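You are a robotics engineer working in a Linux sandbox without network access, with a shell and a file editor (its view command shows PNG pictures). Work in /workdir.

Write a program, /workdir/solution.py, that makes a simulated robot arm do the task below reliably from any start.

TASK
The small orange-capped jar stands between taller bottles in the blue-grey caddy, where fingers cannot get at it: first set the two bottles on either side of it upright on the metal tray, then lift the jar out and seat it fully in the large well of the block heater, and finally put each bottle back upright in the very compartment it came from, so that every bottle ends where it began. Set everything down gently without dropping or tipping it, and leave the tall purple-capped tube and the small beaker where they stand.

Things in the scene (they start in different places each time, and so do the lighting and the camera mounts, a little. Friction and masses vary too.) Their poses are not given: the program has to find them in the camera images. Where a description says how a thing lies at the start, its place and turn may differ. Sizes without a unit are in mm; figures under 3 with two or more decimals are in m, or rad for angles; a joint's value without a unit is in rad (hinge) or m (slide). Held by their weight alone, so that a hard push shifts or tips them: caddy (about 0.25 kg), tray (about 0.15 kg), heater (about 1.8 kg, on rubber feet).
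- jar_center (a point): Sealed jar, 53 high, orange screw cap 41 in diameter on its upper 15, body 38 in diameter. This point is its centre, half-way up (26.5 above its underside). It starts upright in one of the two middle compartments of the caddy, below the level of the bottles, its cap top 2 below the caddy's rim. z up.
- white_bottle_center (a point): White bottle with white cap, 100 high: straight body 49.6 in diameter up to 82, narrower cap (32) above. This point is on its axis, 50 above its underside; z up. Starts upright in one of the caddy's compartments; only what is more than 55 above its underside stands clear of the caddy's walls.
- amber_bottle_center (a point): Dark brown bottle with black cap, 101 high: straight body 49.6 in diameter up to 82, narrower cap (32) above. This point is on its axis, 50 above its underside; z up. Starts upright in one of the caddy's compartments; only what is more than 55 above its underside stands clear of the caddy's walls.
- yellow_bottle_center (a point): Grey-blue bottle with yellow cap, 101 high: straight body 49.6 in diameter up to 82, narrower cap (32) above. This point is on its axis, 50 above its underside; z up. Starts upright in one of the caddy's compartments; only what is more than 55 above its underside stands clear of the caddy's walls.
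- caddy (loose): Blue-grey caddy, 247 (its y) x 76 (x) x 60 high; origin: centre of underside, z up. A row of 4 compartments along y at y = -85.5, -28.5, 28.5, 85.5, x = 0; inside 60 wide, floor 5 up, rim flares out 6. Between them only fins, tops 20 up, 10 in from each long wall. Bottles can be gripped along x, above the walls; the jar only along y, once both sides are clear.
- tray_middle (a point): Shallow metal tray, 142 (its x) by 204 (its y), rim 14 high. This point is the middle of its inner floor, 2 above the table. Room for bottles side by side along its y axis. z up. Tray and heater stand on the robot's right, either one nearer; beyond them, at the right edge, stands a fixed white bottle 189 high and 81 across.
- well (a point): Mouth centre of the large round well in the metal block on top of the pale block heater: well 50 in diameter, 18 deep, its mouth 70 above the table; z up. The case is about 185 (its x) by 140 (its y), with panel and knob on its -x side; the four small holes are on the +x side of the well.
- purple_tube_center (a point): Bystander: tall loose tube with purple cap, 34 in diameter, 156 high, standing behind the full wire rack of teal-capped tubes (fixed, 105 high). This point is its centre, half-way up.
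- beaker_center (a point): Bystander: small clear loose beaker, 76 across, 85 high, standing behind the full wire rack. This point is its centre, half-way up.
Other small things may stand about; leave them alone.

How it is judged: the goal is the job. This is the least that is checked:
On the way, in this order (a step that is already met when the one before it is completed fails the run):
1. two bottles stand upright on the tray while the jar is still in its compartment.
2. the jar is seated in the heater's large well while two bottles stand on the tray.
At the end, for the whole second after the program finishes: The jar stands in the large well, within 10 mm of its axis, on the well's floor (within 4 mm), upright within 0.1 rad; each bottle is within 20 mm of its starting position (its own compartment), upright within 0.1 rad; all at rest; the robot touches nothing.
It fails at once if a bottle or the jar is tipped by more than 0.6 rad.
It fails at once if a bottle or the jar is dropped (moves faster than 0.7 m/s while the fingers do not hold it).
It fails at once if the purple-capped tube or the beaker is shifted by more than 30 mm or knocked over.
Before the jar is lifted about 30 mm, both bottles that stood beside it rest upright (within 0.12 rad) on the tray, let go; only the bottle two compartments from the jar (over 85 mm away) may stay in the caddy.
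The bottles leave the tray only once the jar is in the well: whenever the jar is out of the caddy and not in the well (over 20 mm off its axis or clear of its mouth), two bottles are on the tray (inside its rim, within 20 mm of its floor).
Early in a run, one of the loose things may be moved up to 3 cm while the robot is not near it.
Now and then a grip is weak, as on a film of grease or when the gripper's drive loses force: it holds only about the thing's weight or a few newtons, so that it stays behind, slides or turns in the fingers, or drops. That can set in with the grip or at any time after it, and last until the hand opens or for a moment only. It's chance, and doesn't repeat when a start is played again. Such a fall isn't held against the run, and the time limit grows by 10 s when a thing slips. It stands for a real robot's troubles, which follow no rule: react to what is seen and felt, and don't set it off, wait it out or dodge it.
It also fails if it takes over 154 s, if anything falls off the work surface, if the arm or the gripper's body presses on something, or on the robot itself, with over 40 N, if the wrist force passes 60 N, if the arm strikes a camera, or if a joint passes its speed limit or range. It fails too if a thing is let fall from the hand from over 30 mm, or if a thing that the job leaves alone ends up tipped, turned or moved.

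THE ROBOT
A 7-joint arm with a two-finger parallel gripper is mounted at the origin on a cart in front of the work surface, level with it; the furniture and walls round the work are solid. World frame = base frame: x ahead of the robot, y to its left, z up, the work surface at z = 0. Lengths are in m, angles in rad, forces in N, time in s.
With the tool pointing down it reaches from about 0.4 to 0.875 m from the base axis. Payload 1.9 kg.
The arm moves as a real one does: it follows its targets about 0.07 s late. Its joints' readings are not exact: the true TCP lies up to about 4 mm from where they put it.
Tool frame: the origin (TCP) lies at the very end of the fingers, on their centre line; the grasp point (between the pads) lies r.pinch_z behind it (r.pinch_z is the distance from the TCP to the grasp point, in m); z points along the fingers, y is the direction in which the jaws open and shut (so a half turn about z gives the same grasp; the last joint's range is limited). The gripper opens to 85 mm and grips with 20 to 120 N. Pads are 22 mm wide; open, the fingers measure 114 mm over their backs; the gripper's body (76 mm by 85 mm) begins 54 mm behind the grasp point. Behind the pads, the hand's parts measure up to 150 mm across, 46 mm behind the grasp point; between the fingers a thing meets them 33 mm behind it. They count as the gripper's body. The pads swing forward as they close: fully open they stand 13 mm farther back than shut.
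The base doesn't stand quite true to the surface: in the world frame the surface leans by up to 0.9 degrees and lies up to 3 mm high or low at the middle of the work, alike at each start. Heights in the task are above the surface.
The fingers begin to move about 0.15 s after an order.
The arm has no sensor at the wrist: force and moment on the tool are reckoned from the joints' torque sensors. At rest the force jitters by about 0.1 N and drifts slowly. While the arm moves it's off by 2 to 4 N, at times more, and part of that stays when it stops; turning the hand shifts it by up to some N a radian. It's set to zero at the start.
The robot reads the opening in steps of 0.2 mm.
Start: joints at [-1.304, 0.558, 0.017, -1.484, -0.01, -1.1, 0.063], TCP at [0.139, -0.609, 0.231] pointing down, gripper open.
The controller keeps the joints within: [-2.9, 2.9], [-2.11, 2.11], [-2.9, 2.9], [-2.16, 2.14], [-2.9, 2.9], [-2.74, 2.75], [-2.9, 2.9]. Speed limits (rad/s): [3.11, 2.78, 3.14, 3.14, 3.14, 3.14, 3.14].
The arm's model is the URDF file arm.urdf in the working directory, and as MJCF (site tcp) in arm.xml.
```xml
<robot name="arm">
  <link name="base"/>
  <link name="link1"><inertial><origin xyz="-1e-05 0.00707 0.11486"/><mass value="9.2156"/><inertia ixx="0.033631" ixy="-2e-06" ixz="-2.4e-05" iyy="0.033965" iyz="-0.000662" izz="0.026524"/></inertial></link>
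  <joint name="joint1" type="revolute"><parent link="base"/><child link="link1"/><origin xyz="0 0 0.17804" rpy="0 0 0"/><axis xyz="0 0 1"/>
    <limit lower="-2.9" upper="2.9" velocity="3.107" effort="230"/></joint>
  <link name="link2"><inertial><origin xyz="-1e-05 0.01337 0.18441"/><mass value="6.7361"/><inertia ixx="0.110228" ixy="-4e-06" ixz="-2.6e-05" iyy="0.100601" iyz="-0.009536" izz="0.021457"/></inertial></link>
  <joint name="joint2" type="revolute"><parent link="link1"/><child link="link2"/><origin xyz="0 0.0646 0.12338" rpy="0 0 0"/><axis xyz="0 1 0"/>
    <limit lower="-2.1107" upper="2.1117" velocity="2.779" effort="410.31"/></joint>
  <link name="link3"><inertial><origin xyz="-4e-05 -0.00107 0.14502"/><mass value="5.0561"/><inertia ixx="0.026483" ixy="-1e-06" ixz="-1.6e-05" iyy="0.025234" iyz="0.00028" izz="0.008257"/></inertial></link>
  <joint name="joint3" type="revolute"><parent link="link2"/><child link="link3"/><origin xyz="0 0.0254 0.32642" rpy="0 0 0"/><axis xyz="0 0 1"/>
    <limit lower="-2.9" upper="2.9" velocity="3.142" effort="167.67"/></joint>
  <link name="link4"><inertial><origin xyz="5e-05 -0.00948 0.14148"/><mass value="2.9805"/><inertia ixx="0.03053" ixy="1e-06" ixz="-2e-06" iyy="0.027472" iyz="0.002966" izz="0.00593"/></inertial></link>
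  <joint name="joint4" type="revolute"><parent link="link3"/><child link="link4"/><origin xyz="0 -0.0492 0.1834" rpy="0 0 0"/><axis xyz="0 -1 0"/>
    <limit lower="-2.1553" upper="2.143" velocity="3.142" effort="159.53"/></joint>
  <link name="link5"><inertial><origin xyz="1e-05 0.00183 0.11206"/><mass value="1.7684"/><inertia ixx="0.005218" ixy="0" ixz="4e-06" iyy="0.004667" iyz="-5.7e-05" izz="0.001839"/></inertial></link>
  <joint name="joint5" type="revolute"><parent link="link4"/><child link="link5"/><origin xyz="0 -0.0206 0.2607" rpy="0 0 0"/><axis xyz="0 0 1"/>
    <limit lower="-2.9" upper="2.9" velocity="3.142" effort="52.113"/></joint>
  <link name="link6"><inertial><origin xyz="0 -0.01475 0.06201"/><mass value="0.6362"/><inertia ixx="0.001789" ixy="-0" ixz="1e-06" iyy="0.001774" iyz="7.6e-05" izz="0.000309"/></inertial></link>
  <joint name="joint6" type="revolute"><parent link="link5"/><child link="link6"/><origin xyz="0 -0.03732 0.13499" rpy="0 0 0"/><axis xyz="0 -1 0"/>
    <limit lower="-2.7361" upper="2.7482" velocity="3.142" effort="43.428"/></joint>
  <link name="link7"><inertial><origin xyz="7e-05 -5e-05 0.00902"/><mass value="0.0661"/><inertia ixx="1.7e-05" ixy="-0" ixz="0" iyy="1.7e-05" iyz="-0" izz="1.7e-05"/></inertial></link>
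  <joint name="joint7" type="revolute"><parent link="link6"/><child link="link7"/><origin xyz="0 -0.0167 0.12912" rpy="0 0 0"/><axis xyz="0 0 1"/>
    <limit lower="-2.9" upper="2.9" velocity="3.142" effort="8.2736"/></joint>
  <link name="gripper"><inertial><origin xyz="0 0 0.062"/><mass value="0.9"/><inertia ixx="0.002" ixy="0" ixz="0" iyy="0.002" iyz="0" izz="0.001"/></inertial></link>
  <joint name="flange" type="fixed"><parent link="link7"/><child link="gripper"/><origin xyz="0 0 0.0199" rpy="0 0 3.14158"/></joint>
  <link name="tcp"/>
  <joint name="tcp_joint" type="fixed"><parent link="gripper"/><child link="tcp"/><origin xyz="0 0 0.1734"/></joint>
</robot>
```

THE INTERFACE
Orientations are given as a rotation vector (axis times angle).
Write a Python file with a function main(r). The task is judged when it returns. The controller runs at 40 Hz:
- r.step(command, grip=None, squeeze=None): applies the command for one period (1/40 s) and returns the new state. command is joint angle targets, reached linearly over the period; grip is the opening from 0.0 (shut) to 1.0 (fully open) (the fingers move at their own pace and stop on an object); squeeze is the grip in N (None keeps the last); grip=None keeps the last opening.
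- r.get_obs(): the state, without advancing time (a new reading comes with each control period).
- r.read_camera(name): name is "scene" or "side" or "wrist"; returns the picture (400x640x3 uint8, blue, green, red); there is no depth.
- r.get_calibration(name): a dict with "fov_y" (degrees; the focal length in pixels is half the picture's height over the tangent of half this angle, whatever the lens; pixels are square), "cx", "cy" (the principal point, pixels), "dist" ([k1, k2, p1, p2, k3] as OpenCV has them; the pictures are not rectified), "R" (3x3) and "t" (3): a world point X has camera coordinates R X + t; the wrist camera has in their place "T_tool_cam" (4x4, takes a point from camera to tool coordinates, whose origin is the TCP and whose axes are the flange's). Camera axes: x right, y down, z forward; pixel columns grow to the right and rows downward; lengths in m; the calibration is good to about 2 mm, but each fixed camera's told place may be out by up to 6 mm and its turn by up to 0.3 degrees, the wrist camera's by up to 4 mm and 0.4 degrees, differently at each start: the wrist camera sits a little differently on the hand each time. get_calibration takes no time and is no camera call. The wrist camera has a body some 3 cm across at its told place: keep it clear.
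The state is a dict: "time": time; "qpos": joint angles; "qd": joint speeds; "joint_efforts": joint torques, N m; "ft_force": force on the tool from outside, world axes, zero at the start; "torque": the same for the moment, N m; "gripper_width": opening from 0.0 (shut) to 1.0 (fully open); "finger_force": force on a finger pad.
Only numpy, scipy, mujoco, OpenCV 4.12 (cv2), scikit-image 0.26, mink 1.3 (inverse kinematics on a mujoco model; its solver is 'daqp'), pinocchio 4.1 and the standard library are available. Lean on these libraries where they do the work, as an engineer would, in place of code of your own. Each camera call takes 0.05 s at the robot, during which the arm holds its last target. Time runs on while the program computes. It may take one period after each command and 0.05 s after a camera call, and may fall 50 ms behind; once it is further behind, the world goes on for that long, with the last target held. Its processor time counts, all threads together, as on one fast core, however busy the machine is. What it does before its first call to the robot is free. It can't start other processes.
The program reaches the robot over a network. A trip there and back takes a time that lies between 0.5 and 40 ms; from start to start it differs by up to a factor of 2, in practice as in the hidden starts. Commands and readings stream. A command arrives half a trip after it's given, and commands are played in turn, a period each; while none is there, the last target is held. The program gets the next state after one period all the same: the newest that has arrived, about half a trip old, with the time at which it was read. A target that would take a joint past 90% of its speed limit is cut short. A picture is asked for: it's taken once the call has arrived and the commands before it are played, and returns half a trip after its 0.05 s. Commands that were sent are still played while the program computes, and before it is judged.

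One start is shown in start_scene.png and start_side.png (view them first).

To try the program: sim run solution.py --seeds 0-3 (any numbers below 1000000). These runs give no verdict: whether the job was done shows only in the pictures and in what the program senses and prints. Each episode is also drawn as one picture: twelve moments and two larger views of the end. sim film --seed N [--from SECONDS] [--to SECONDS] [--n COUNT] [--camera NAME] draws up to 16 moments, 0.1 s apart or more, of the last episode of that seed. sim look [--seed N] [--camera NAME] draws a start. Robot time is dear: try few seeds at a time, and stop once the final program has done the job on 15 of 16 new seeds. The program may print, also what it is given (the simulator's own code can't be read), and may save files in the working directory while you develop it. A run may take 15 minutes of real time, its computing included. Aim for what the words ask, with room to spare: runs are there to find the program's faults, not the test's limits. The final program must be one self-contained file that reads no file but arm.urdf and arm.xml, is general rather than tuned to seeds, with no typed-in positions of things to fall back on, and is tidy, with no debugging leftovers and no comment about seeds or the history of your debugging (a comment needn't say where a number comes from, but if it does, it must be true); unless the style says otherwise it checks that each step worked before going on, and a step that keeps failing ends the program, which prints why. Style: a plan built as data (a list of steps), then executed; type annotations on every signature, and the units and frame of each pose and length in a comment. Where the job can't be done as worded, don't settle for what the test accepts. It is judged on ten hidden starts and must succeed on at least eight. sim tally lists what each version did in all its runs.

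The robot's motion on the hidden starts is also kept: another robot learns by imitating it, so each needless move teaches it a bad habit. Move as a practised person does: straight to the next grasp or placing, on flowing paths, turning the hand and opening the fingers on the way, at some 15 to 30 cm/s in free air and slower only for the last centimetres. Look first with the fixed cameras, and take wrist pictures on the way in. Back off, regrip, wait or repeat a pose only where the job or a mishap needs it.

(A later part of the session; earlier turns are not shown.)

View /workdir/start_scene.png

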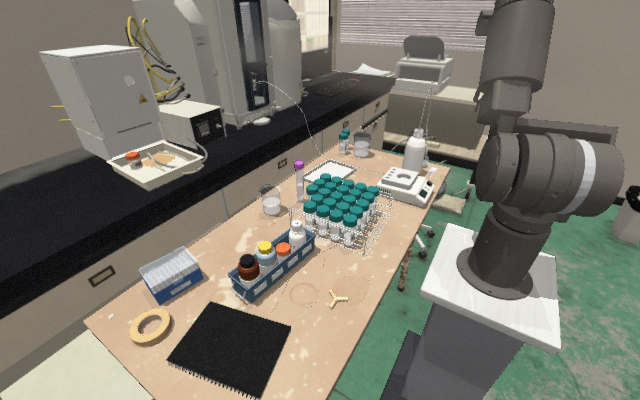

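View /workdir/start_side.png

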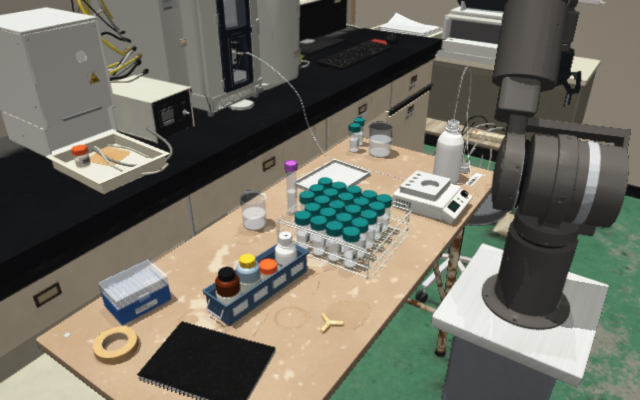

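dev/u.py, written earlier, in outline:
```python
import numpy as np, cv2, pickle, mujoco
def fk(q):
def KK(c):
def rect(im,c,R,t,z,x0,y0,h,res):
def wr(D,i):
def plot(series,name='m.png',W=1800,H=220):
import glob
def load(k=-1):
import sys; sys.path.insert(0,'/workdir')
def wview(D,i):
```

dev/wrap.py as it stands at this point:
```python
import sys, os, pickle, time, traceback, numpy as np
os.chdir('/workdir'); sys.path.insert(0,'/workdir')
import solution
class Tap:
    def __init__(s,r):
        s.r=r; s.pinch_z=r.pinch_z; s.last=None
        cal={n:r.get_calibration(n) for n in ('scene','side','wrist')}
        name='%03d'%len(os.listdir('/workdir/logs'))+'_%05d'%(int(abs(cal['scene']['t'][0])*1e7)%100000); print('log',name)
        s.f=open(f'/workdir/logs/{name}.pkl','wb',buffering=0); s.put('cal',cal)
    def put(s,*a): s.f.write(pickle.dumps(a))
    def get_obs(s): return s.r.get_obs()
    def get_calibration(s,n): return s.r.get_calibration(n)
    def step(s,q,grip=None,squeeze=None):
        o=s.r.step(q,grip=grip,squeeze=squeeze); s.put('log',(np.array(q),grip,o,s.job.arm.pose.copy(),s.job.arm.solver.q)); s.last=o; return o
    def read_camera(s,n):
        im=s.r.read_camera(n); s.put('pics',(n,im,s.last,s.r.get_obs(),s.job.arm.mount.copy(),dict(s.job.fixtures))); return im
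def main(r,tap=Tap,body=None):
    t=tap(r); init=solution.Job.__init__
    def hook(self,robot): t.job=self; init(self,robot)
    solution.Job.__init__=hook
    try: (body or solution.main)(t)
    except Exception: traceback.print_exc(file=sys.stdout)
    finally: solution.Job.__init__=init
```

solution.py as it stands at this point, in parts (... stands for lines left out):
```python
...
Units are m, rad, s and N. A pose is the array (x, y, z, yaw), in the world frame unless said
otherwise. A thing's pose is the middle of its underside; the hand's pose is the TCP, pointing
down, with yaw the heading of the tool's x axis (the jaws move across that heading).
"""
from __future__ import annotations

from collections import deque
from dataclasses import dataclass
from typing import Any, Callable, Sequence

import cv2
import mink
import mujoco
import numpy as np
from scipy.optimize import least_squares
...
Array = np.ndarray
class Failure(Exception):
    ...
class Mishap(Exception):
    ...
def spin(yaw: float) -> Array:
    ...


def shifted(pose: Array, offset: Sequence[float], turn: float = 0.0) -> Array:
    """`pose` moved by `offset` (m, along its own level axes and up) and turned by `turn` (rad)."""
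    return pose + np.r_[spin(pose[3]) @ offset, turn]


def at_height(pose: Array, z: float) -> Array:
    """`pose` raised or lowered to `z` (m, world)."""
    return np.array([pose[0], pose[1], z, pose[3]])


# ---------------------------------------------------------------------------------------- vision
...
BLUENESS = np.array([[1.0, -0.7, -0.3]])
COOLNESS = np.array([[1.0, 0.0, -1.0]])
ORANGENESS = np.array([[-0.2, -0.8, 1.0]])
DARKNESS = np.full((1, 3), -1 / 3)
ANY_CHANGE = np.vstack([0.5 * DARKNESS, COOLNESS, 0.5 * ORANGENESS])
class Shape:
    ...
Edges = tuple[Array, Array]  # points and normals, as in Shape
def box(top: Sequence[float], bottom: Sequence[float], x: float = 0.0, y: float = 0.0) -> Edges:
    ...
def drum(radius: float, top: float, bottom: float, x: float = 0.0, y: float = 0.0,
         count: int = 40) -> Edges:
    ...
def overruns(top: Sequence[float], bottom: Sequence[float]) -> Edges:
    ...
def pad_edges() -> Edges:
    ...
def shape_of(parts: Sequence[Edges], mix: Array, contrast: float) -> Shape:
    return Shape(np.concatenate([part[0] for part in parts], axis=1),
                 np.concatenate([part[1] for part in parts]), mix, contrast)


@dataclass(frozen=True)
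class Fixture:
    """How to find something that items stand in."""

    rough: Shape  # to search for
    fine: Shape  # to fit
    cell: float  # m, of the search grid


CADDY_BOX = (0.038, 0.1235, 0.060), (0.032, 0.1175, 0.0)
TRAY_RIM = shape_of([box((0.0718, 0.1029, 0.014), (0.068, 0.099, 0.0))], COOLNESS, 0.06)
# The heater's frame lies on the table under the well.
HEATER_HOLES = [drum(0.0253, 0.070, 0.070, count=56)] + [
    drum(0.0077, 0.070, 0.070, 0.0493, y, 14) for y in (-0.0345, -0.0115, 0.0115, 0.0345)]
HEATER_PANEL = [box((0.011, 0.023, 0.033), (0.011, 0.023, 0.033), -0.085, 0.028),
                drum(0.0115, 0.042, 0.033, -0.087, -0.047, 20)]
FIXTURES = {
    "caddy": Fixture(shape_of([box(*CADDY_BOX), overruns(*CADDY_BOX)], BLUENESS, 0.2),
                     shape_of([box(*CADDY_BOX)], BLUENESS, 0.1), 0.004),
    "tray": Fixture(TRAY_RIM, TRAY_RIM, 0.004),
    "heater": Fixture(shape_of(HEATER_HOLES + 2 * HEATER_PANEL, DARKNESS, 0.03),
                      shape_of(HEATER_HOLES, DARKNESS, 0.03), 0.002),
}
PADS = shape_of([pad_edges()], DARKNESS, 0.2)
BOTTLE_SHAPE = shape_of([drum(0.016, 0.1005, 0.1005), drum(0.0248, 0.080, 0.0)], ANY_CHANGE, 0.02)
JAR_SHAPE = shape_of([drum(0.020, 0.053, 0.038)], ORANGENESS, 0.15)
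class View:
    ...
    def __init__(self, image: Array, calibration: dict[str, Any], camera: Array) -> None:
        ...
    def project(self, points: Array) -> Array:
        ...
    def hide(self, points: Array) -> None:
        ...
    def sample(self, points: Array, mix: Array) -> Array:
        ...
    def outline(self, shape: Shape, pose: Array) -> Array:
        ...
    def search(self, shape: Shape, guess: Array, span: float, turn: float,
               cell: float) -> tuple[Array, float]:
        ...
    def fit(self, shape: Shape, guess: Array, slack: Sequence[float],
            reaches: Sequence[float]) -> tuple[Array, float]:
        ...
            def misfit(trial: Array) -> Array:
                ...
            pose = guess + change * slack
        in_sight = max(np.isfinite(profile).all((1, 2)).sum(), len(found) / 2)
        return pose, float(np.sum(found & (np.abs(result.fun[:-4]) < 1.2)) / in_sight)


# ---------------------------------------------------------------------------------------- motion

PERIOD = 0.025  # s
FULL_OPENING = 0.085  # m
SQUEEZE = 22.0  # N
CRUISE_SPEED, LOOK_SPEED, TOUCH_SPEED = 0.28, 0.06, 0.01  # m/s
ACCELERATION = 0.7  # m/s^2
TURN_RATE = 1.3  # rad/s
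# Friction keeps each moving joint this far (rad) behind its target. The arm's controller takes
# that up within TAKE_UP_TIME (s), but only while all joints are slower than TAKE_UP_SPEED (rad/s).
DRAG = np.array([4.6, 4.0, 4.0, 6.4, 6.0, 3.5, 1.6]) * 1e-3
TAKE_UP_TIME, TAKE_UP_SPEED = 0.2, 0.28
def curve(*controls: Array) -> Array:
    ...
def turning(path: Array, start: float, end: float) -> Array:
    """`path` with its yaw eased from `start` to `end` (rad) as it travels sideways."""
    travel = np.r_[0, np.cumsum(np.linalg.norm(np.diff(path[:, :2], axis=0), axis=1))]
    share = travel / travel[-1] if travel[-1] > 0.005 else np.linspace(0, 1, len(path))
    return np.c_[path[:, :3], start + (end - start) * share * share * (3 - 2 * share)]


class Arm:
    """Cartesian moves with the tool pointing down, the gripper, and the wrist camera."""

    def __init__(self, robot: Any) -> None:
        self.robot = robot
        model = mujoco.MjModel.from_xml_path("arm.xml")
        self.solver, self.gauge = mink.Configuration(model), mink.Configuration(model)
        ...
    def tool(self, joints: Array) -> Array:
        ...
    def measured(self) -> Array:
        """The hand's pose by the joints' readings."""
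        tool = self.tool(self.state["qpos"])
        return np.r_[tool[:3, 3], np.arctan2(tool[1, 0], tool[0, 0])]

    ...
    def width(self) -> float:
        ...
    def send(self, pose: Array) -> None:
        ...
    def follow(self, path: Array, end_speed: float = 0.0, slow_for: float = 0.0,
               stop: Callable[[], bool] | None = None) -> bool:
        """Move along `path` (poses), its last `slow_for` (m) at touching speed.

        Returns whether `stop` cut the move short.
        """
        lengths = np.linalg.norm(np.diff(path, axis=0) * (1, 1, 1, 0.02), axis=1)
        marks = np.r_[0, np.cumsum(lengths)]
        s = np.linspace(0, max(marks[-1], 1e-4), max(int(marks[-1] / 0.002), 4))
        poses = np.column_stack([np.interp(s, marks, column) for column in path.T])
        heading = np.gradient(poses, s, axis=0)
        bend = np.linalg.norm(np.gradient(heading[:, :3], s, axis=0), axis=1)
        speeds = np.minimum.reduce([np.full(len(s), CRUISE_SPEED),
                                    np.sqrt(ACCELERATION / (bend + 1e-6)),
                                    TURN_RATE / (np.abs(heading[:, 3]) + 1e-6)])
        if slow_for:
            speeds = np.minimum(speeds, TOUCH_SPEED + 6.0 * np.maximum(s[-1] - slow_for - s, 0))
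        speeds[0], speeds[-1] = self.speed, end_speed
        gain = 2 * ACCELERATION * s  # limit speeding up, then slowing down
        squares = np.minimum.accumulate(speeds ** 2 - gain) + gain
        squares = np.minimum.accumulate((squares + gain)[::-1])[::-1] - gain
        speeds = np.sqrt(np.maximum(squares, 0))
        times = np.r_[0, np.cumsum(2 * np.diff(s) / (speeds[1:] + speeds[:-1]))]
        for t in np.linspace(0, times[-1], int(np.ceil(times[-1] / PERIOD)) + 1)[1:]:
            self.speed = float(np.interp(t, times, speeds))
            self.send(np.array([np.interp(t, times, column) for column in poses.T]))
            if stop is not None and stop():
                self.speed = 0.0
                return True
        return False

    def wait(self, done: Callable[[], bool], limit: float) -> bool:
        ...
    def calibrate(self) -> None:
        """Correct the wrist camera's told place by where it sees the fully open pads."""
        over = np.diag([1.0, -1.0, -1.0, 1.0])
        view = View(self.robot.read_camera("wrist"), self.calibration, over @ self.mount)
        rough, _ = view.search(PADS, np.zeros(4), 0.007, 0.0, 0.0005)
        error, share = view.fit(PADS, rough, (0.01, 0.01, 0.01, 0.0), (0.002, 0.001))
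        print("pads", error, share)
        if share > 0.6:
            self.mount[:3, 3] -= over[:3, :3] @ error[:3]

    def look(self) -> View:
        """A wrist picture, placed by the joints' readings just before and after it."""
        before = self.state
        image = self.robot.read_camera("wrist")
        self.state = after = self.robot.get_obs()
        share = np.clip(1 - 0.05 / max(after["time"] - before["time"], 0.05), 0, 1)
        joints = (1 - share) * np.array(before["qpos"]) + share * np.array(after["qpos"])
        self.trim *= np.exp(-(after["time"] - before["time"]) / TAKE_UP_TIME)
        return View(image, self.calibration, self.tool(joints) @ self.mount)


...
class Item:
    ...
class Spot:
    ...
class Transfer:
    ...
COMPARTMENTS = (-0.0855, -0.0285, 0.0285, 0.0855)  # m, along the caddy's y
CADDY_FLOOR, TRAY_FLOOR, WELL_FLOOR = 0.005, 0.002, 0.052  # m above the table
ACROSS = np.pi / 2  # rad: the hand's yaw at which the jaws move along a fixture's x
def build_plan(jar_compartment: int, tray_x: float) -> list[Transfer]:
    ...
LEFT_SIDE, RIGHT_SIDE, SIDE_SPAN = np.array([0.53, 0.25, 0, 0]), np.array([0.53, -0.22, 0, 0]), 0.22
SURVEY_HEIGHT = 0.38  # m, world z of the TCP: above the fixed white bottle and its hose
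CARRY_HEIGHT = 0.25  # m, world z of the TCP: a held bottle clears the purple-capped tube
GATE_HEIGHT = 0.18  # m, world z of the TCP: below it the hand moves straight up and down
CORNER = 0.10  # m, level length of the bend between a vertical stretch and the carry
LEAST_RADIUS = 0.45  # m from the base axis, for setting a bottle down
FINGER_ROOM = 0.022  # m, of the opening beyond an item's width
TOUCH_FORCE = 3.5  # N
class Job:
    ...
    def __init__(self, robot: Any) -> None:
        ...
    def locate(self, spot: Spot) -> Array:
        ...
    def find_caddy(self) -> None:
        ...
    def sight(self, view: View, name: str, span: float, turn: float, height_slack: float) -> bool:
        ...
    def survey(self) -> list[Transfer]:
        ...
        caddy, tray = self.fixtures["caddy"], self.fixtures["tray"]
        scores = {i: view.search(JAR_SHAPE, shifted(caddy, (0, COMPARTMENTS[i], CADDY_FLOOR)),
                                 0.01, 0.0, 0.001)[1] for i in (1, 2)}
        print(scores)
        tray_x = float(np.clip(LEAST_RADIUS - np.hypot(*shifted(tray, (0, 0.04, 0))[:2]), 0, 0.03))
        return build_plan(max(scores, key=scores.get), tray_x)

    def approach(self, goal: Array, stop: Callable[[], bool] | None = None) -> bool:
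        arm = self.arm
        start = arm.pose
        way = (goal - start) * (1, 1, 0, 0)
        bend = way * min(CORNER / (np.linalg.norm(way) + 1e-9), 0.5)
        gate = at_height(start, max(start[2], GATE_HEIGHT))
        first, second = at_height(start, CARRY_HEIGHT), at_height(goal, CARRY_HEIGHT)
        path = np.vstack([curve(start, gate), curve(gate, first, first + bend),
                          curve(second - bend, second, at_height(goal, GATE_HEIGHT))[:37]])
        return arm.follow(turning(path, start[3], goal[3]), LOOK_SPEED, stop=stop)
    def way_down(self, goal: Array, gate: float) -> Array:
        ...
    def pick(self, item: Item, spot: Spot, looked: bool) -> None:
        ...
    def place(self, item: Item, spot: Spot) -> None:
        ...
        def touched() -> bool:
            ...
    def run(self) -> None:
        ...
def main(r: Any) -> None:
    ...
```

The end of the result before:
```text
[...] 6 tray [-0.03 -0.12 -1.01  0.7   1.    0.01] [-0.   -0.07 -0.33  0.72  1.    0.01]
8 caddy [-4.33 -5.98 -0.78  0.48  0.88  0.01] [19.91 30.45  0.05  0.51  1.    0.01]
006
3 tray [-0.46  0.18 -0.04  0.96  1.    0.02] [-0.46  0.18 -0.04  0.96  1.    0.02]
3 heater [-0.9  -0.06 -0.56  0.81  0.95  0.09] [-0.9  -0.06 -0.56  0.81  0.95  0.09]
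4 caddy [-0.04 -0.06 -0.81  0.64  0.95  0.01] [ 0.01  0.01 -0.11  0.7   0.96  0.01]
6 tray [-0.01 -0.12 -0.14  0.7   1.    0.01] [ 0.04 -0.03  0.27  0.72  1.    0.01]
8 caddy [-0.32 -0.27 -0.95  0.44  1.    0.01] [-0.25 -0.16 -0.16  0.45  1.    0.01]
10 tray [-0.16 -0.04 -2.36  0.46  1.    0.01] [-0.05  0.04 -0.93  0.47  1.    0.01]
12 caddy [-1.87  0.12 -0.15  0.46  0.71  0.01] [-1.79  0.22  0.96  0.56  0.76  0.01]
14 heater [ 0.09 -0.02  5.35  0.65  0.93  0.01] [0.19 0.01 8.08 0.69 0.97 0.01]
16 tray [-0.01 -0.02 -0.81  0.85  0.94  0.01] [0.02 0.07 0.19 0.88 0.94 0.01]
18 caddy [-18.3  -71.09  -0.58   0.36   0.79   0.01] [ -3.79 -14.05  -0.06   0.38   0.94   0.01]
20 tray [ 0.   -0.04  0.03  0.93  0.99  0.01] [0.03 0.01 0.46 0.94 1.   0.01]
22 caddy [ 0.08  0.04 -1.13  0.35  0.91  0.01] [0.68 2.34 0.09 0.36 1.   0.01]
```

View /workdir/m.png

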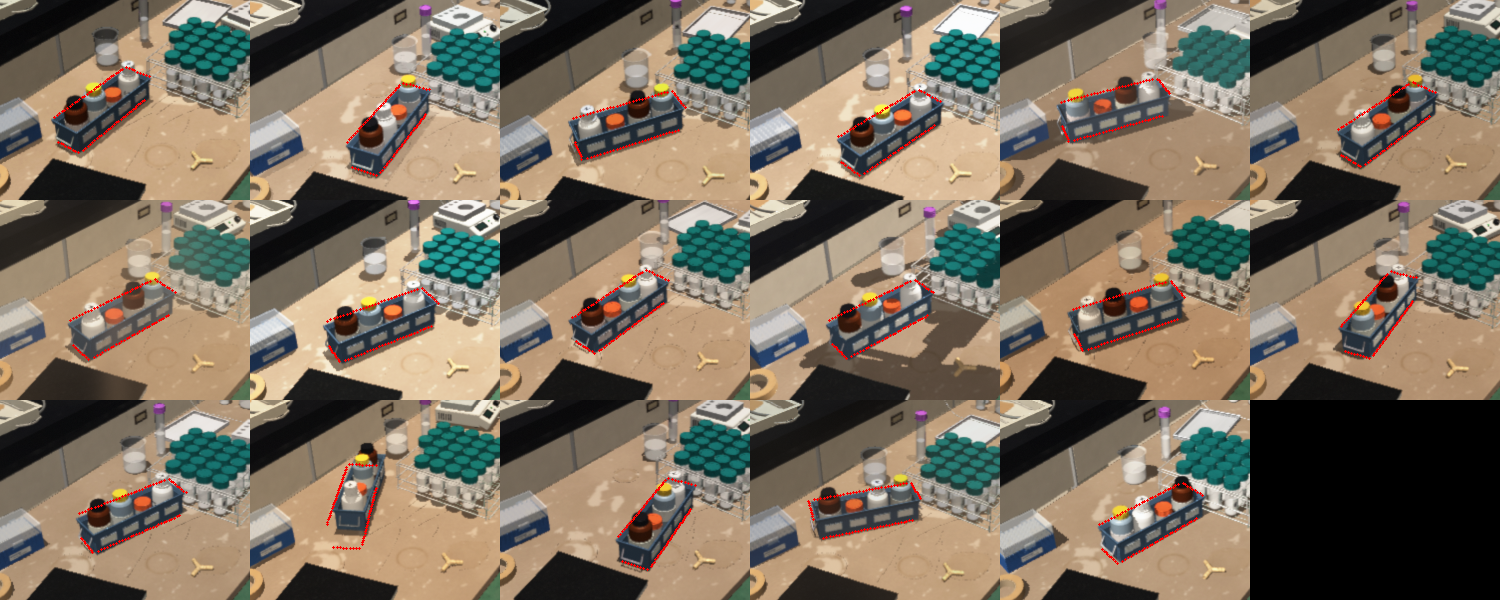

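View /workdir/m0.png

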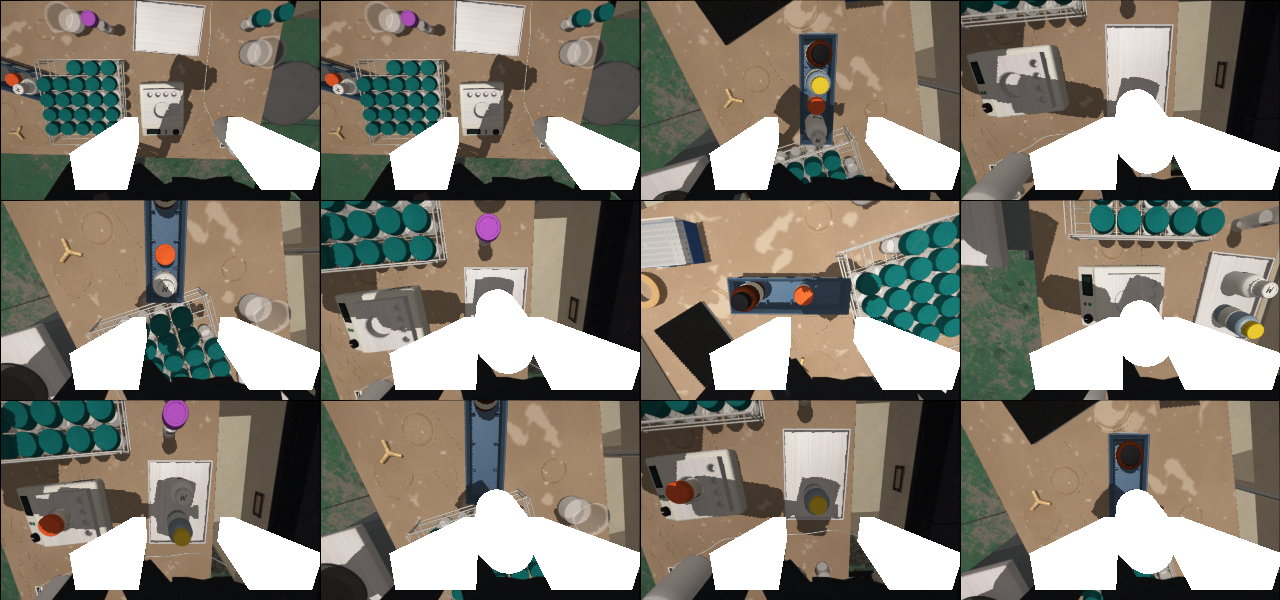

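```bash
cd /workdir; cat > dev/h.py <<'E'
from u import *
from solution import *
for k in ('004','006'):
    D=load(k);L=D['log'];F=np.array([l[2]['ft_force'][2] for l in L]);g=np.array([l[1] for l in L])
    for i in np.nonzero((g[1:]>0)&(g[:-1]==0))[0][:4]:
        print(F[i-4:i+8].round(0),(np.array([fk(l[2]['qpos'])[2,3] for l in L[i-4:i+8]])*1e3).round(1),round(L[i][3][2]*1e3,1))
for k in ('002','003','004','005','006'):
    D=load(k);print(k)
    for i in range(5,len(D['pics'])):
        v,T,a=wview(D,i)
        if a['finger_force']<5 or T[2,3]<.15: continue
        jar=a['gripper_width']<.5;sh=JAR_SHAPE if jar else BOTTLE_SHAPE
        g=np.r_[T[:3,3]-[0,0,.027 if jar else .061],np.arctan2(T[1,0],T[0,0])]
        print(i,jar,np.array([v.search(sh,g-[0,0,s,0],.0021,0,.001)[1] for s in np.arange(-.012,.04,.004)]).round(2))
E
python dev/h.py
```

```text
[-3. -3. -2. -2. 12. 24. 29. 28. 12. -2. -2. -2.] [60.7 60.4 60.1 59.8 59.6 59.6 59.5 59.5 59.6 59.7 59.8 59.7] 58.5
[-2. -2. -2. -2.  2. 21. 36. 34. 15. -1. -1. -1.] [61.3 61.  60.7 60.4 60.1 60.  59.9 59.9 60.  60.2 60.2 60.2] 59.2
[-1. -1. -1.  2.  7. 10. 12. 12. 12. 12. 12. 12.] [74.1 73.8 73.5 73.3 73.2 73.1 73.  73.  73.  73.  73.  73. ] 72.1
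[-2. -2. -1. -1. 10. 21. 27. 26. 15.  3.  4.  4.] [65.7 65.4 65.1 64.8 64.6 64.5 64.5 64.5 64.6 64.7 64.7 64.7] 63.5
[-1. -2. -1. -1.  5. 12. 14. 14. 14. 14. 14. 14.] [58.3 58.  57.7 57.4 57.3 57.2 57.2 57.2 57.2 57.2 57.2 57.2] 56.1
[-2. -1. -2. -2.  6. 13. 15. 15. 15. 15. 15. 15.] [59.5 59.2 58.9 58.6 58.5 58.4 58.4 58.4 58.4 58.4 58.4 58.4] 57.3
[-1. -1. -2. -1.  9. 18. 25. 27. 14. -2. -1. -1.] [75.2 74.9 74.6 74.3 74.  73.9 73.7 73.7 73.9 74.3 74.7 74.9] 72.6
[-1. -0. -1. -1. 11. 24. 29. 30. 15. -2. -1. -2.] [65.6 65.3 65.  64.7 64.5 64.4 64.4 64.4 64.5 64.7 65.  64.9] 63.1
002
6 False [0.54 0.61 0.64 0.72 0.72 0.56 0.48 0.49 0.36 0.33 0.23 0.19 0.1 ]
10 False [0.29 0.44 0.46 0.38 0.43 0.36 0.35 0.35 0.32 0.34 0.27 0.12 0.07]
14 True [0.31 0.53 0.77 0.96 0.96 0.75 0.47 0.28 0.21 0.18 0.19 0.17 0.13]
18 False [0.44 0.42 0.43 0.49 0.43 0.47 0.47 0.36 0.37 0.38 0.31 0.19 0.06]
22 False [0.38 0.45 0.52 0.53 0.69 0.72 0.47 0.44 0.41 0.38 0.29 0.2  0.18]
003
6 False [0.59 0.65 0.62 0.65 0.56 0.36 0.36 0.39 0.38 0.27 0.2  0.08 0.03]
10 False [0.62 0.67 0.76 0.79 0.72 0.53 0.46 0.35 0.31 0.19 0.17 0.09 0.1 ]
14 True [0.43 0.57 0.82 0.95 0.95 0.76 0.48 0.28 0.22 0.22 0.21 0.2  0.2 ]
004
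6 False [0.55 0.52 0.59 0.67 0.67 0.49 0.47 0.4  0.31 0.27 0.27 0.18 0.14]
10 False [0.51 0.61 0.7  0.74 0.74 0.5  0.46 0.47 0.37 0.28 0.21 0.15 0.11]
14 True [0.39 0.57 0.86 0.97 0.96 0.7  0.49 0.29 0.2  0.19 0.18 0.18 0.16]
18 False [0.55 0.59 0.65 0.75 0.76 0.53 0.52 0.49 0.41 0.33 0.25 0.18 0.16]
22 False [0.53 0.57 0.62 0.67 0.71 0.52 0.54 0.47 0.35 0.3  0.25 0.2  0.15]
005
6 False [0.44 0.56 0.6  0.71 0.75 0.48 0.47 0.48 0.41 0.3  0.19 0.17 0.13]
006
6 False [0.59 0.63 0.72 0.68 0.63 0.43 0.39 0.42 0.47 0.4  0.33 0.21 0.13]
10 False [0.53 0.59 0.71 0.84 0.86 0.57 0.6  0.47 0.41 0.26 0.25 0.24 0.16]
14 True [0.34 0.59 0.89 0.97 0.97 0.56 0.36 0.24 0.21 0.19 0.17 0.16 0.12]
18 False [0.44 0.51 0.59 0.71 0.67 0.51 0.52 0.41 0.24 0.24 0.21 0.18 0.13]
22 False [0.46 0.6  0.58 0.54 0.6  0.45 0.44 0.41 0.42 0.32 0.31 0.21 0.1 ]
```

```bash
cd /workdir; python - <<'E'
s=open('solution.py').read()
s=s.replace("from dataclasses import dataclass\n","from dataclasses import dataclass, replace\n")
s=s.replace("shape_of(HEATER_HOLES, DARKNESS, 0.03), 0.002)","shape_of(HEATER_HOLES, DARKNESS, 0.03), 0.0025)")
s=s.replace("0.28, 0.06, 0.01 ","0.28, 0.06, 0.008 ")
s=s.replace('''def at_height(''','''def apart(a: Array, b: Array) -> float:
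    """Level distance (m) between two poses."""
    return float(np.linalg.norm(a[:2] - b[:2]))


def at_height(''')
s=s.replace('''               stop: Callable[[], bool] | None = None) -> bool:
        """Move along `path` (poses), its last `slow_for` (m) at touching speed.

        Returns whether `stop` cut the move short.
''','''               stop: Callable[[], bool] | None = None, braking: float = 0.0) -> bool:
        """Move along `path` (poses), its last `slow_for` (m) at touching speed.

        Returns whether `stop` cut the move short, which then ends within `braking` (s).
''')
s=s.replace('''            if stop is not None and stop():
                self.speed = 0.0
''','''            if stop is not None and stop():
                for late in t + PERIOD * np.cumsum(np.linspace(1, 0, int(braking / PERIOD) + 1)[1:]):
                    self.send(np.array([np.interp(late, times, column) for column in poses.T]))
                self.speed = 0.0
''')
s=s.replace('''        print("pads", error, share)
''','')
a=s.index("    def look(self)")
s=s[:a]+'''    def look(self) -> tuple[View, Array]:
        """A wrist picture with the fingers blanked out, and the hand's pose when it was taken."""
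        before = self.state
        image = self.robot.read_camera("wrist")
        self.state = after = self.robot.get_obs()
        elapsed = max(after["time"] - before["time"], CAMERA_TIME)
        self.trim *= np.exp(-elapsed / TAKE_UP_TIME)
        share = CAMERA_TIME / elapsed
        tool = self.tool(share * np.array(before["qpos"]) + (1 - share) * np.array(after["qpos"]))
        view = View(image, self.calibration, tool @ self.mount)
        finger = np.array([(x, self.width / 2 + y, z)  # m, tool frame
                           for x in (-0.011, 0.011) for y in (0, 0.012) for z in (-0.004, -0.06)])
        for side in (1, -1):
            view.hide((finger * (1, side, 1)) @ tool[:3, :3].T + tool[:3, 3])
        return view, pose_of(tool)


# ---------------------------------------------------------------------------------------- the plan

@dataclass(frozen=True, eq=False)
class Item:
    """A thing that stands in the caddy at the start."""

    name: str
    shape: Shape
    width: float  # m, the opening that the gripper reads when it holds it
    grip_height: float  # m, of the TCP above its underside


@dataclass(frozen=True)
class Spot:
    """A place for an item to stand."""

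    fixture: str
    offset: tuple[float, float, float]  # m, of the item's underside, in the fixture's frame
    hand_yaw: float  # rad, of the hand, from the fixture's yaw
    tolerance: float  # m, sideways: an item that near counts as standing there


@dataclass(frozen=True)
class Transfer:
    """One step of the plan: take `item` from where it stands and set it down on `target`."""

    item: Item
    target: Spot


JAR = Item("the jar", JAR_SHAPE, 0.040, 0.027)
LEFT, RIGHT, THIRD = (Item(name, BOTTLE_SHAPE, 0.0486, 0.061) for name in (
    "the bottle left of the jar", "the bottle right of the jar", "the third bottle"))

ALONG_Y, ALONG_X = 0.0, np.pi / 2  # rad: hand yaws at which the jaws move along a fixture's axis
COMPARTMENTS = [Spot("caddy", (0.0, y, 0.005), ALONG_X, 0.008) for y in (-0.0855, -0.0285, 0.0285, 0.0855)]
TRAY_FAR, TRAY_NEAR = (Spot("tray", (0.015, y, 0.002), ALONG_X, 0.02) for y in (-0.04, 0.04))
WELL = Spot("heater", (0.0, 0.0, 0.052), ALONG_X, 0.008)
WELL_DEPTH = 0.018  # m


def starting_spots(jar_compartment: int) -> dict[Item, Spot]:
    return {JAR: replace(COMPARTMENTS[jar_compartment], hand_yaw=ALONG_Y),
            LEFT: COMPARTMENTS[jar_compartment + 1],
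            RIGHT: COMPARTMENTS[jar_compartment - 1],
            THIRD: COMPARTMENTS[(jar_compartment + 2) % 4]}


def build_plan(homes: dict[Item, Spot]) -> list[Transfer]:
    return [
        Transfer(LEFT, TRAY_FAR),
        Transfer(RIGHT, TRAY_NEAR),
        Transfer(JAR, WELL),
        Transfer(RIGHT, homes[RIGHT]),
        Transfer(LEFT, homes[LEFT]),
    ]


# ---------------------------------------------------------------------------------------- the job

# The regions searched for the caddy, and for the tray and the heater: their middles (poses) and
# half their width (m).
LEFT_SIDE, RIGHT_SIDE = np.array([0.53, 0.25, 0.0, 0.0]), np.array([0.53, -0.22, 0.0, 0.0])
SIDE_SPAN = 0.22
SHIFT_SPAN = 0.045  # m: how far from its last place a loose thing is looked for

# Heights of the TCP (m, world z).
SURVEY_HEIGHT = 0.38  # above the fixed white bottle and its hose
CARRY_HEIGHT = 0.25  # a held bottle clears the purple-capped tube
LOOK_HEIGHT = 0.225
GATE_HEIGHT = 0.18  # a held bottle clears the other bottles; below, the hand moves only up or down

CORNER = 0.10  # m, level length of the bend between a vertical stretch and the carry
FINGER_ROOM = 0.022  # m, of the opening beyond an item's width
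CAP_SAG = 0.035  # m: a bottle that has slid until the pads hold its cap hangs this much lower
TOUCH_FORCE, BUMP_FORCE = 4.0, 10.0  # N, upward: at touching speed, and when faster
ATTEMPTS = 4


class Job:
    """What is known of the scene, and the moves that carry out the plan."""

    def __init__(self, robot: Any) -> None:
        self.robot = robot
        self.arm = Arm(robot)
        self.fixtures: dict[str, Array] = {}  # their poses
        self.levelled: set[str] = set()  # fixtures whose height has been measured from close by
        self.spots: dict[Item, Spot] = {}  # where each item stands, or last stood
        self.sighted: Item | None = None  # the item that the hand is over and has just seen

    def locate(self, spot: Spot) -> Array:
        """The pose of an item on `spot`, with the yaw of the hand that grips it."""
        return shifted(self.fixtures[spot.fixture], spot.offset, spot.hand_yaw)

    def note(self, item: Item, spot: Spot, pose: Array) -> None:
        """Remember that `item` stands at `pose`, on or near `spot`."""
        fixture = self.fixtures[spot.fixture]
        self.spots[item] = replace(spot, offset=tuple(spin(-fixture[3]) @ (pose - fixture)[:3]))

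    # ---- seeing

    def find_caddy(self) -> None:
        """Find the caddy roughly, with the fixed cameras."""
        sightings = []
        for name in ("scene", "side"):
            calibration = self.robot.get_calibration(name)
            to_camera = np.vstack([np.c_[calibration["R"], calibration["t"]], (0, 0, 0, 1)])
            view = View(self.robot.read_camera(name), calibration, np.linalg.inv(to_camera))
            sightings.append(view.search(FIXTURES["caddy"].rough, LEFT_SIDE, SIDE_SPAN, 0.9, 0.005))
        self.fixtures["caddy"], score = max(sightings, key=lambda sighting: sighting[1])
        if score < 0.2:
            raise Failure("the fixed cameras do not see the caddy")

    def find_fixture(self, view: View, name: str, span: float, turn: float, close: bool = True) -> bool:
        """Measure a fixture within `span` (m) and `turn` (rad) of its last pose; whether it was seen.

        Its height is taken from the first `close` view only, so that it agrees with later touches.
        """
        fixture, pose = FIXTURES[name], self.fixtures[name]
        if span:
            pose, _ = view.search(fixture.rough, pose, span, turn, fixture.cell)
        sideways = 0.01 if span else 0.001
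        upward = 0.003 if close and name not in self.levelled else 0.0
        pose, share = view.fit(fixture.fine, pose, (sideways, sideways, upward, 0.1), (0.005, 0.002))
        if share < 0.55:
            return False
        self.fixtures[name] = pose
        if close:
            self.levelled.add(name)
        return True

    def find_item(self, view: View, item: Item, guess: Array, span: float) -> tuple[Array, float]:
        """The pose of an upright `item` within `span` (m) of the pose `guess`, and its score."""
        pose, score = view.search(item.shape, guess, span, 0.0, 0.001)
        return view.fit(item.shape, pose, (0.001, 0.001, 0.0, 0.0), (0.0015,))[0], score

    def follow_caddy(self, view: View) -> None:
        """If the caddy has been moved, find it again by the jar in it: its ends may be out of sight."""
        expected, old = self.locate(self.spots[JAR]), self.fixtures["caddy"]
        jar, score = self.find_item(view, JAR, expected, SHIFT_SPAN)
        if score > 0.7 and apart(jar, expected) > 0.004:
            self.fixtures["caddy"] = old + (jar - expected)
            if not self.find_fixture(view, "caddy", 0.005, 0.13):
                self.fixtures["caddy"] = old

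    def slide(self, view: View, hand: Array, item: Item) -> float:
        """How much lower (m) the held `item` hangs than where it was gripped."""
        def merit(slide: float) -> float:
            pose = shifted(hand, (0, 0, -item.grip_height - slide))
            return view.search(item.shape, pose, 0.0015, 0.0, 0.001)[1] - 2.0 * abs(slide)

        by_cap = self.arm.width < item.width - 0.01
        return float(max(np.arange(0.018, 0.043, 0.003) if by_cap else np.arange(-0.009, 0.028, 0.003),
                         key=merit))

    def survey(self) -> None:
        """Find the caddy, then the tray and the heater on the way to it, then the jar."""
        arm = self.arm
        self.find_caddy()
        arm.calibrate()
        start, end = arm.pose, at_height(self.fixtures["caddy"], CARRY_HEIGHT)
        above = at_height(RIGHT_SIDE, SURVEY_HEIGHT)
        lead = 0.2 * (end - start) * (1, 1, 0, 0)
        way_in = curve(start, at_height(start + 0.3 * (above - start), SURVEY_HEIGHT + 0.03),
                       above - lead, above)
        way_on = curve(above, above + lead, end + (0, -0.08, 0.05, 0), end)
        path = turning(np.vstack([way_in, way_on]), start[3], end[3] + ALONG_X)

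        arm.follow(path[:len(way_in)], LOOK_SPEED)
        view, _ = arm.look()
        for name in ("tray", "heater"):
            self.fixtures[name] = RIGHT_SIDE
            if not self.find_fixture(view, name, SIDE_SPAN, 0.45, close=False):
                raise Failure(f"the wrist camera does not see the {name}")

        arm.opening = LEFT.width + FINGER_ROOM
        arm.follow(path[len(way_in):], LOOK_SPEED)
        view, _ = arm.look()
        if not self.find_fixture(view, "caddy", 0.1, 0.25):
            raise Failure("the wrist camera does not see the caddy")
        score, compartment = max(
            (self.find_item(view, JAR, self.locate(COMPARTMENTS[index]), 0.012)[1], index)
            for index in (1, 2))
        if score < 0.6:
            raise Failure("the jar is not in a middle compartment")
        self.spots = starting_spots(compartment)
        self.sighted = LEFT

    # ---- moving

    def holding(self) -> bool:
        return self.arm.opening == 0.0 and self.arm.width > 0.02

    def approach(self, goal: Array, sag: float = 0.0, stop: Callable[[], bool] | None = None) -> bool:
        """Go up, across, and part of the way down to look at the pose `goal`, all `sag` (m) higher.

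        Returns whether `stop` cut the move short.
        """
        start = self.arm.pose
        gate = at_height(start, max(start[2], GATE_HEIGHT + sag))
        if apart(start, goal) < 0.04:
            path = np.vstack([curve(start, gate), curve(gate, at_height(goal, LOOK_HEIGHT + sag))])
            return self.arm.follow(path, stop=stop, braking=0.15)
        bend = (goal - start) * (1, 1, 0, 0) * min(CORNER / apart(start, goal), 0.5)
        first, second = at_height(start, CARRY_HEIGHT + sag), at_height(goal, CARRY_HEIGHT + sag)
        down = curve(second - bend, second, at_height(goal, GATE_HEIGHT + sag))
        path = np.vstack([curve(start, gate), curve(gate, first, first + bend),
                          down[down[:, 2] >= LOOK_HEIGHT + sag]])
        return self.arm.follow(turning(path, start[3], goal[3]), LOOK_SPEED, stop=stop, braking=0.15)

    def descend(self, goal: Array, gate: float, slow_for: float = 0.0) -> bool:
        """Get over the pose `goal` by the height `gate` (m, world z), then go down to it.

        The last `slow_for` (m) are at touching speed. Stops, and returns True, at a touch.
        """
        arm = self.arm
        forces = deque([arm.state["ft_force"][2]] * 16, maxlen=16)

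        def touched() -> bool:
            forces.append(arm.state["ft_force"][2])
            return forces[-1] - np.median(forces) > (TOUCH_FORCE if arm.speed < 0.03 else BUMP_FORCE)

        gate = min(gate, arm.pose[2])
        bend = curve(arm.pose, at_height(goal, (2 * arm.pose[2] + gate) / 3), at_height(goal, gate))
        if not arm.follow(np.vstack([bend, curve(bend[-1], goal)]), slow_for=slow_for, stop=touched):
            return False
        arm.send(at_height(arm.pose, arm.measured()[2]))
        return True

    def release(self, item: Item) -> None:
        arm = self.arm
        arm.opening = item.width + FINGER_ROOM
        if not arm.wait(lambda: arm.width > item.width + 0.008, 2.0):
            raise Failure("the fingers do not open")

    # ---- the parts of a step

    def pick(self, item: Item) -> None:
        arm, spot = self.arm, self.spots[item]
        arm.opening = item.width + FINGER_ROOM
        if self.sighted is not item:
            self.approach(self.locate(spot))
            view, _ = arm.look()
            if spot.fixture == "caddy" and self.spots[JAR].fixture == "caddy":
                self.follow_caddy(view)
            pose, score = self.find_item(view, item, self.locate(spot), 0.015)
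            if score > 0.75:  # the white bottle, in a shadow on the tray, is too faint for this
                self.note(item, spot, pose)
        self.sighted = None
        if self.descend(shifted(self.locate(self.spots[item]), (0, 0, item.grip_height)), 0.14):
            raise Mishap("the fingers met something on the way down")
        for _ in range(2):
            arm.opening = 0.0
            firm = arm.wait(lambda: arm.state["finger_force"] > 0.7 * SQUEEZE, 0.8)
            on_item = abs(arm.width - item.width) < 0.003
            if firm and on_item:
                return
            self.release(item)
            if not on_item:
                break
        raise Mishap("the fingers got no firm hold")

    def place(self, item: Item, spot: Spot) -> None:
        arm = self.arm
        width, source = arm.width, self.locate(self.spots[item])
        firm = arm.state["finger_force"] > 0.5 * SQUEEZE

        def slipping() -> bool:
            slack = firm and arm.state["finger_force"] < 0.5 * SQUEEZE
            return arm.width < width - 0.004 or (slack and apart(arm.pose, source) < CORNER)

        if self.approach(self.locate(spot), CAP_SAG if width < item.width - 0.004 else 0.0, slipping):
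            raise Mishap("it slipped in the fingers")
        view, hand = arm.look()
        slide = self.slide(view, hand, item)
        silhouette = np.vstack([item.shape.points, item.shape.points * (1, 1, 0)]) * (1.1, 1.1, 1)
        view.hide(silhouette + hand[:3] - (0, 0, item.grip_height + slide))
        # The held bottle hides an end of the caddy, so a search could slide along it.
        if not self.find_fixture(view, spot.fixture, 0.0 if spot.fixture == "caddy" else SHIFT_SPAN, 0.13):
            print(f"The {spot.fixture} is hard to see: going by where it was seen last.")
        self.set_down(item, spot, slide)

    def set_down(self, item: Item, spot: Spot, slide: float) -> None:
        """Lower `item`, hanging `slide` (m) low, until it touches `spot`, and let go."""
        arm = self.arm
        goal = shifted(self.locate(spot), (0, 0, item.grip_height))
        slide = slide if slide > 0.004 else 0.0
        early, late = slide + (0.007 if slide else 0.003), 0.008  # m, about the expected touch
        touched = self.descend(shifted(goal, (0, 0, -late)), GATE_HEIGHT + slide, early + late)
        if not self.holding():
            raise Mishap("it fell from the fingers")
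        height = arm.measured()[2] - goal[2]
        if height > early + 0.003 and height - self.slide(*arm.look(), item) > 0.006:
            self.approach(goal, slide)
            raise Mishap("it met something above its place")
        self.release(item)
        felt = height if touched and not slide and abs(height) < 0.007 else 0.0
        self.note(item, spot, shifted(self.locate(spot), (0, 0, felt)))

    def recover(self, item: Item, target: Spot) -> bool:
        """Make ready for another attempt after a mishap; returns whether `item` is on `target`."""
        arm, source = self.arm, self.spots[item]
        arm.wait(lambda: arm.width < 0.02, 0.4)
        nearer = min(source, target, key=lambda spot: apart(arm.pose, self.locate(spot)))
        if self.holding():
            if nearer is source:  # put it back, to take a fresh grip
                if apart(arm.pose, self.locate(source)) > 0.003:
                    self.approach(self.locate(source), CAP_SAG)
                self.set_down(item, source, self.slide(*arm.look(), item))
                self.sighted = item
            return False

        arm.opening = item.width + FINGER_ROOM
        guess = self.locate(nearer)
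        self.approach(guess)
        view, _ = arm.look()
        for other, spot in self.spots.items():
            if other is not item:
                view.hide(other.shape.points + self.locate(spot)[:3])
        pose, score = self.find_item(view, item, guess, 0.06)
        if score < 0.35:
            raise Failure(f"{item.name} fell, and is not seen standing upright within reach")
        arrived = nearer is target and apart(pose, guess) < target.tolerance
        if nearer.fixture == "heater" and not arrived:  # it stands on the block, beside the well
            pose, _ = self.find_item(view, item, at_height(pose, self.locate(WELL)[2] + WELL_DEPTH), 0.015)
        self.note(item, nearer, pose)
        self.sighted = None if arrived else item
        return arrived

    def carry_out(self, step: Transfer) -> None:
        for attempt in range(ATTEMPTS):
            try:
                if attempt and self.recover(step.item, step.target):
                    return
                if not self.holding():
                    self.pick(step.item)
                self.place(step.item, step.target)
                return
            except Mishap as mishap:
                print(f"Moving {step.item.name}: {mishap}.")
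        raise Failure(f"{step.item.name} did not reach the {step.target.fixture} in {ATTEMPTS} attempts")

    def finish(self, homes: dict[Item, Spot]) -> None:
        """Lift the hand clear and check that the bottles stand where they began."""
        self.approach(self.arm.pose)
        view, _ = self.arm.look()
        for item in (LEFT, RIGHT):
            if self.find_item(view, item, self.locate(homes[item]), homes[item].tolerance)[1] < 0.25:
                raise Failure(f"{item.name} is not seen upright in its compartment")


def main(r: Any) -> None:
    job = Job(r)
    try:
        job.survey()
        homes = dict(job.spots)
        for step in build_plan(homes):
            job.carry_out(step)
        job.finish(homes)
        print("Done.")
    except Failure as failure:
        print(f"Stopped: {failure}.")
'''
s=s.replace("PERIOD = 0.025  # s","PERIOD, CAMERA_TIME = 0.025, 0.05  # s")
s=s.replace('''        tool = self.tool(self.state["qpos"])
        return np.r_[tool[:3, 3], np.arctan2(tool[1, 0], tool[0, 0])]
''','''        return pose_of(self.tool(self.state["qpos"]))
''')
s=s.replace('''class Arm:''','''def pose_of(tool: Array) -> Array:
    """The hand's pose for a tool frame (4x4, m, tool to world)."""
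    return np.r_[tool[:3, 3], np.arctan2(tool[1, 0], tool[0, 0])]


class Arm:''')
open('solution.py','w').write(s)

s=open('dev/wrap.py').read()
s=s.replace("def main(r,tap","""def trace():
    J=solution.Job
    if hasattr(J,'traced'): return
    J.traced=True; np.set_printoptions(precision=4,suppress=True,linewidth=200)
    def deco(cls,name,fmt):
        f=getattr(cls,name)
        def g(self,*a,**k):
            out=f(self,*a,**k); m=fmt(self,a,out)
            if m: print(m)
            return out
        setattr(cls,name,g)
    def fit(s,a,o): solution.last_share=o[1]
    deco(solution.View,'fit',fit)
    deco(J,'find_fixture',lambda s,a,o:f"{s.arm.state['time']:5.1f} {a[1]} {o} {s.fixtures[a[1]]} share {solution.last_share:.2f}")
    deco(J,'find_item',lambda s,a,o:f"{s.arm.state['time']:5.1f}   item {a[1].name[4:16]} d={((o[0]-a[2])[:2]*1e3).round(1)} {o[1]:.2f}")
    deco(J,'slide',lambda s,a,o:f"        slide {o*1e3:.0f}" if abs(o)>.004 else '')
    deco(J,'descend',lambda s,a,o:f"{s.arm.state['time']:5.1f}   touch {o} {((s.arm.measured()-a[0])[:3]*1e3-[0,0,8]).round(1)}" if len(a)>2 else '')
def main(r,tap""").replace("    t=tap(r);","    trace(); t=tap(r);")
open('dev/wrap.py','w').write(s)
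E
cat > dev/k.py <<'E'
from u import *
import solution as S
class R:
    def get_obs(s): return dict(qpos=np.array([-1.304, 0.558, 0.017, -1.484, -0.01, -1.1, 0.063]),gripper_width=1,time=0)
    def get_calibration(s,n): return dict(T_tool_cam=np.eye(4))
    def step(s,q,**k): Q.append(q);return dict(qpos=q,gripper_width=1,time=0)
for x,y in ((.40,-.19),(.385,-.17),(.37,-.16),(.35,-.15)):
    Q=[];a=S.Arm(R());g=np.array([x,y,.063,1.7]);h=np.array([.55,.25,.25,1.57])
    for p in (h,S.at_height(g,.25),g): a.follow(S.curve(a.pose,p))
    T=fk(a.solver.q);print(round(np.hypot(x,y),3),(T[:3,3]-g[:3])*1e3,T[:3,2],a.solver.q,abs(np.diff(Q,axis=0)).max(0)*40)
E
python dev/k.py
```

```text
0.443 [ 0.0034 -0.0016  0.0007] [-0.  0. -1.] [-0.3763  0.5387  0.0122 -2.1353 -0.0138 -0.4677 -2.0534] [0.7181 0.5101 0.2281 0.587  0.3723 0.7467 0.7079]
0.421 [ 0.121  -0.0534  0.0156] [-0.  0. -1.] [-0.2187  0.5574 -0.1559 -2.1353  0.1856 -0.4612 -2.2178] [0.7722 0.7234 0.9698 0.587  0.6601 0.7788 0.7301]
0.403 [ 0.2222 -0.0961  0.0147] [-0.0001  0.0001 -1.    ] [-0.1097  0.5822 -0.2919 -2.1353  0.3572 -0.4696 -2.3769] [1.3553 0.7834 1.4603 0.587  1.0005 0.8017 0.9023]
0.381 [ 0.393  -0.1684  0.0087] [-0.0001  0.0001 -1.    ] [ 0.0199  0.6309 -0.4733 -2.1353  0.5902 -0.5043 -2.6026] [1.2856 0.8849 1.5241 0.587  1.2705 0.756  1.2489]
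```

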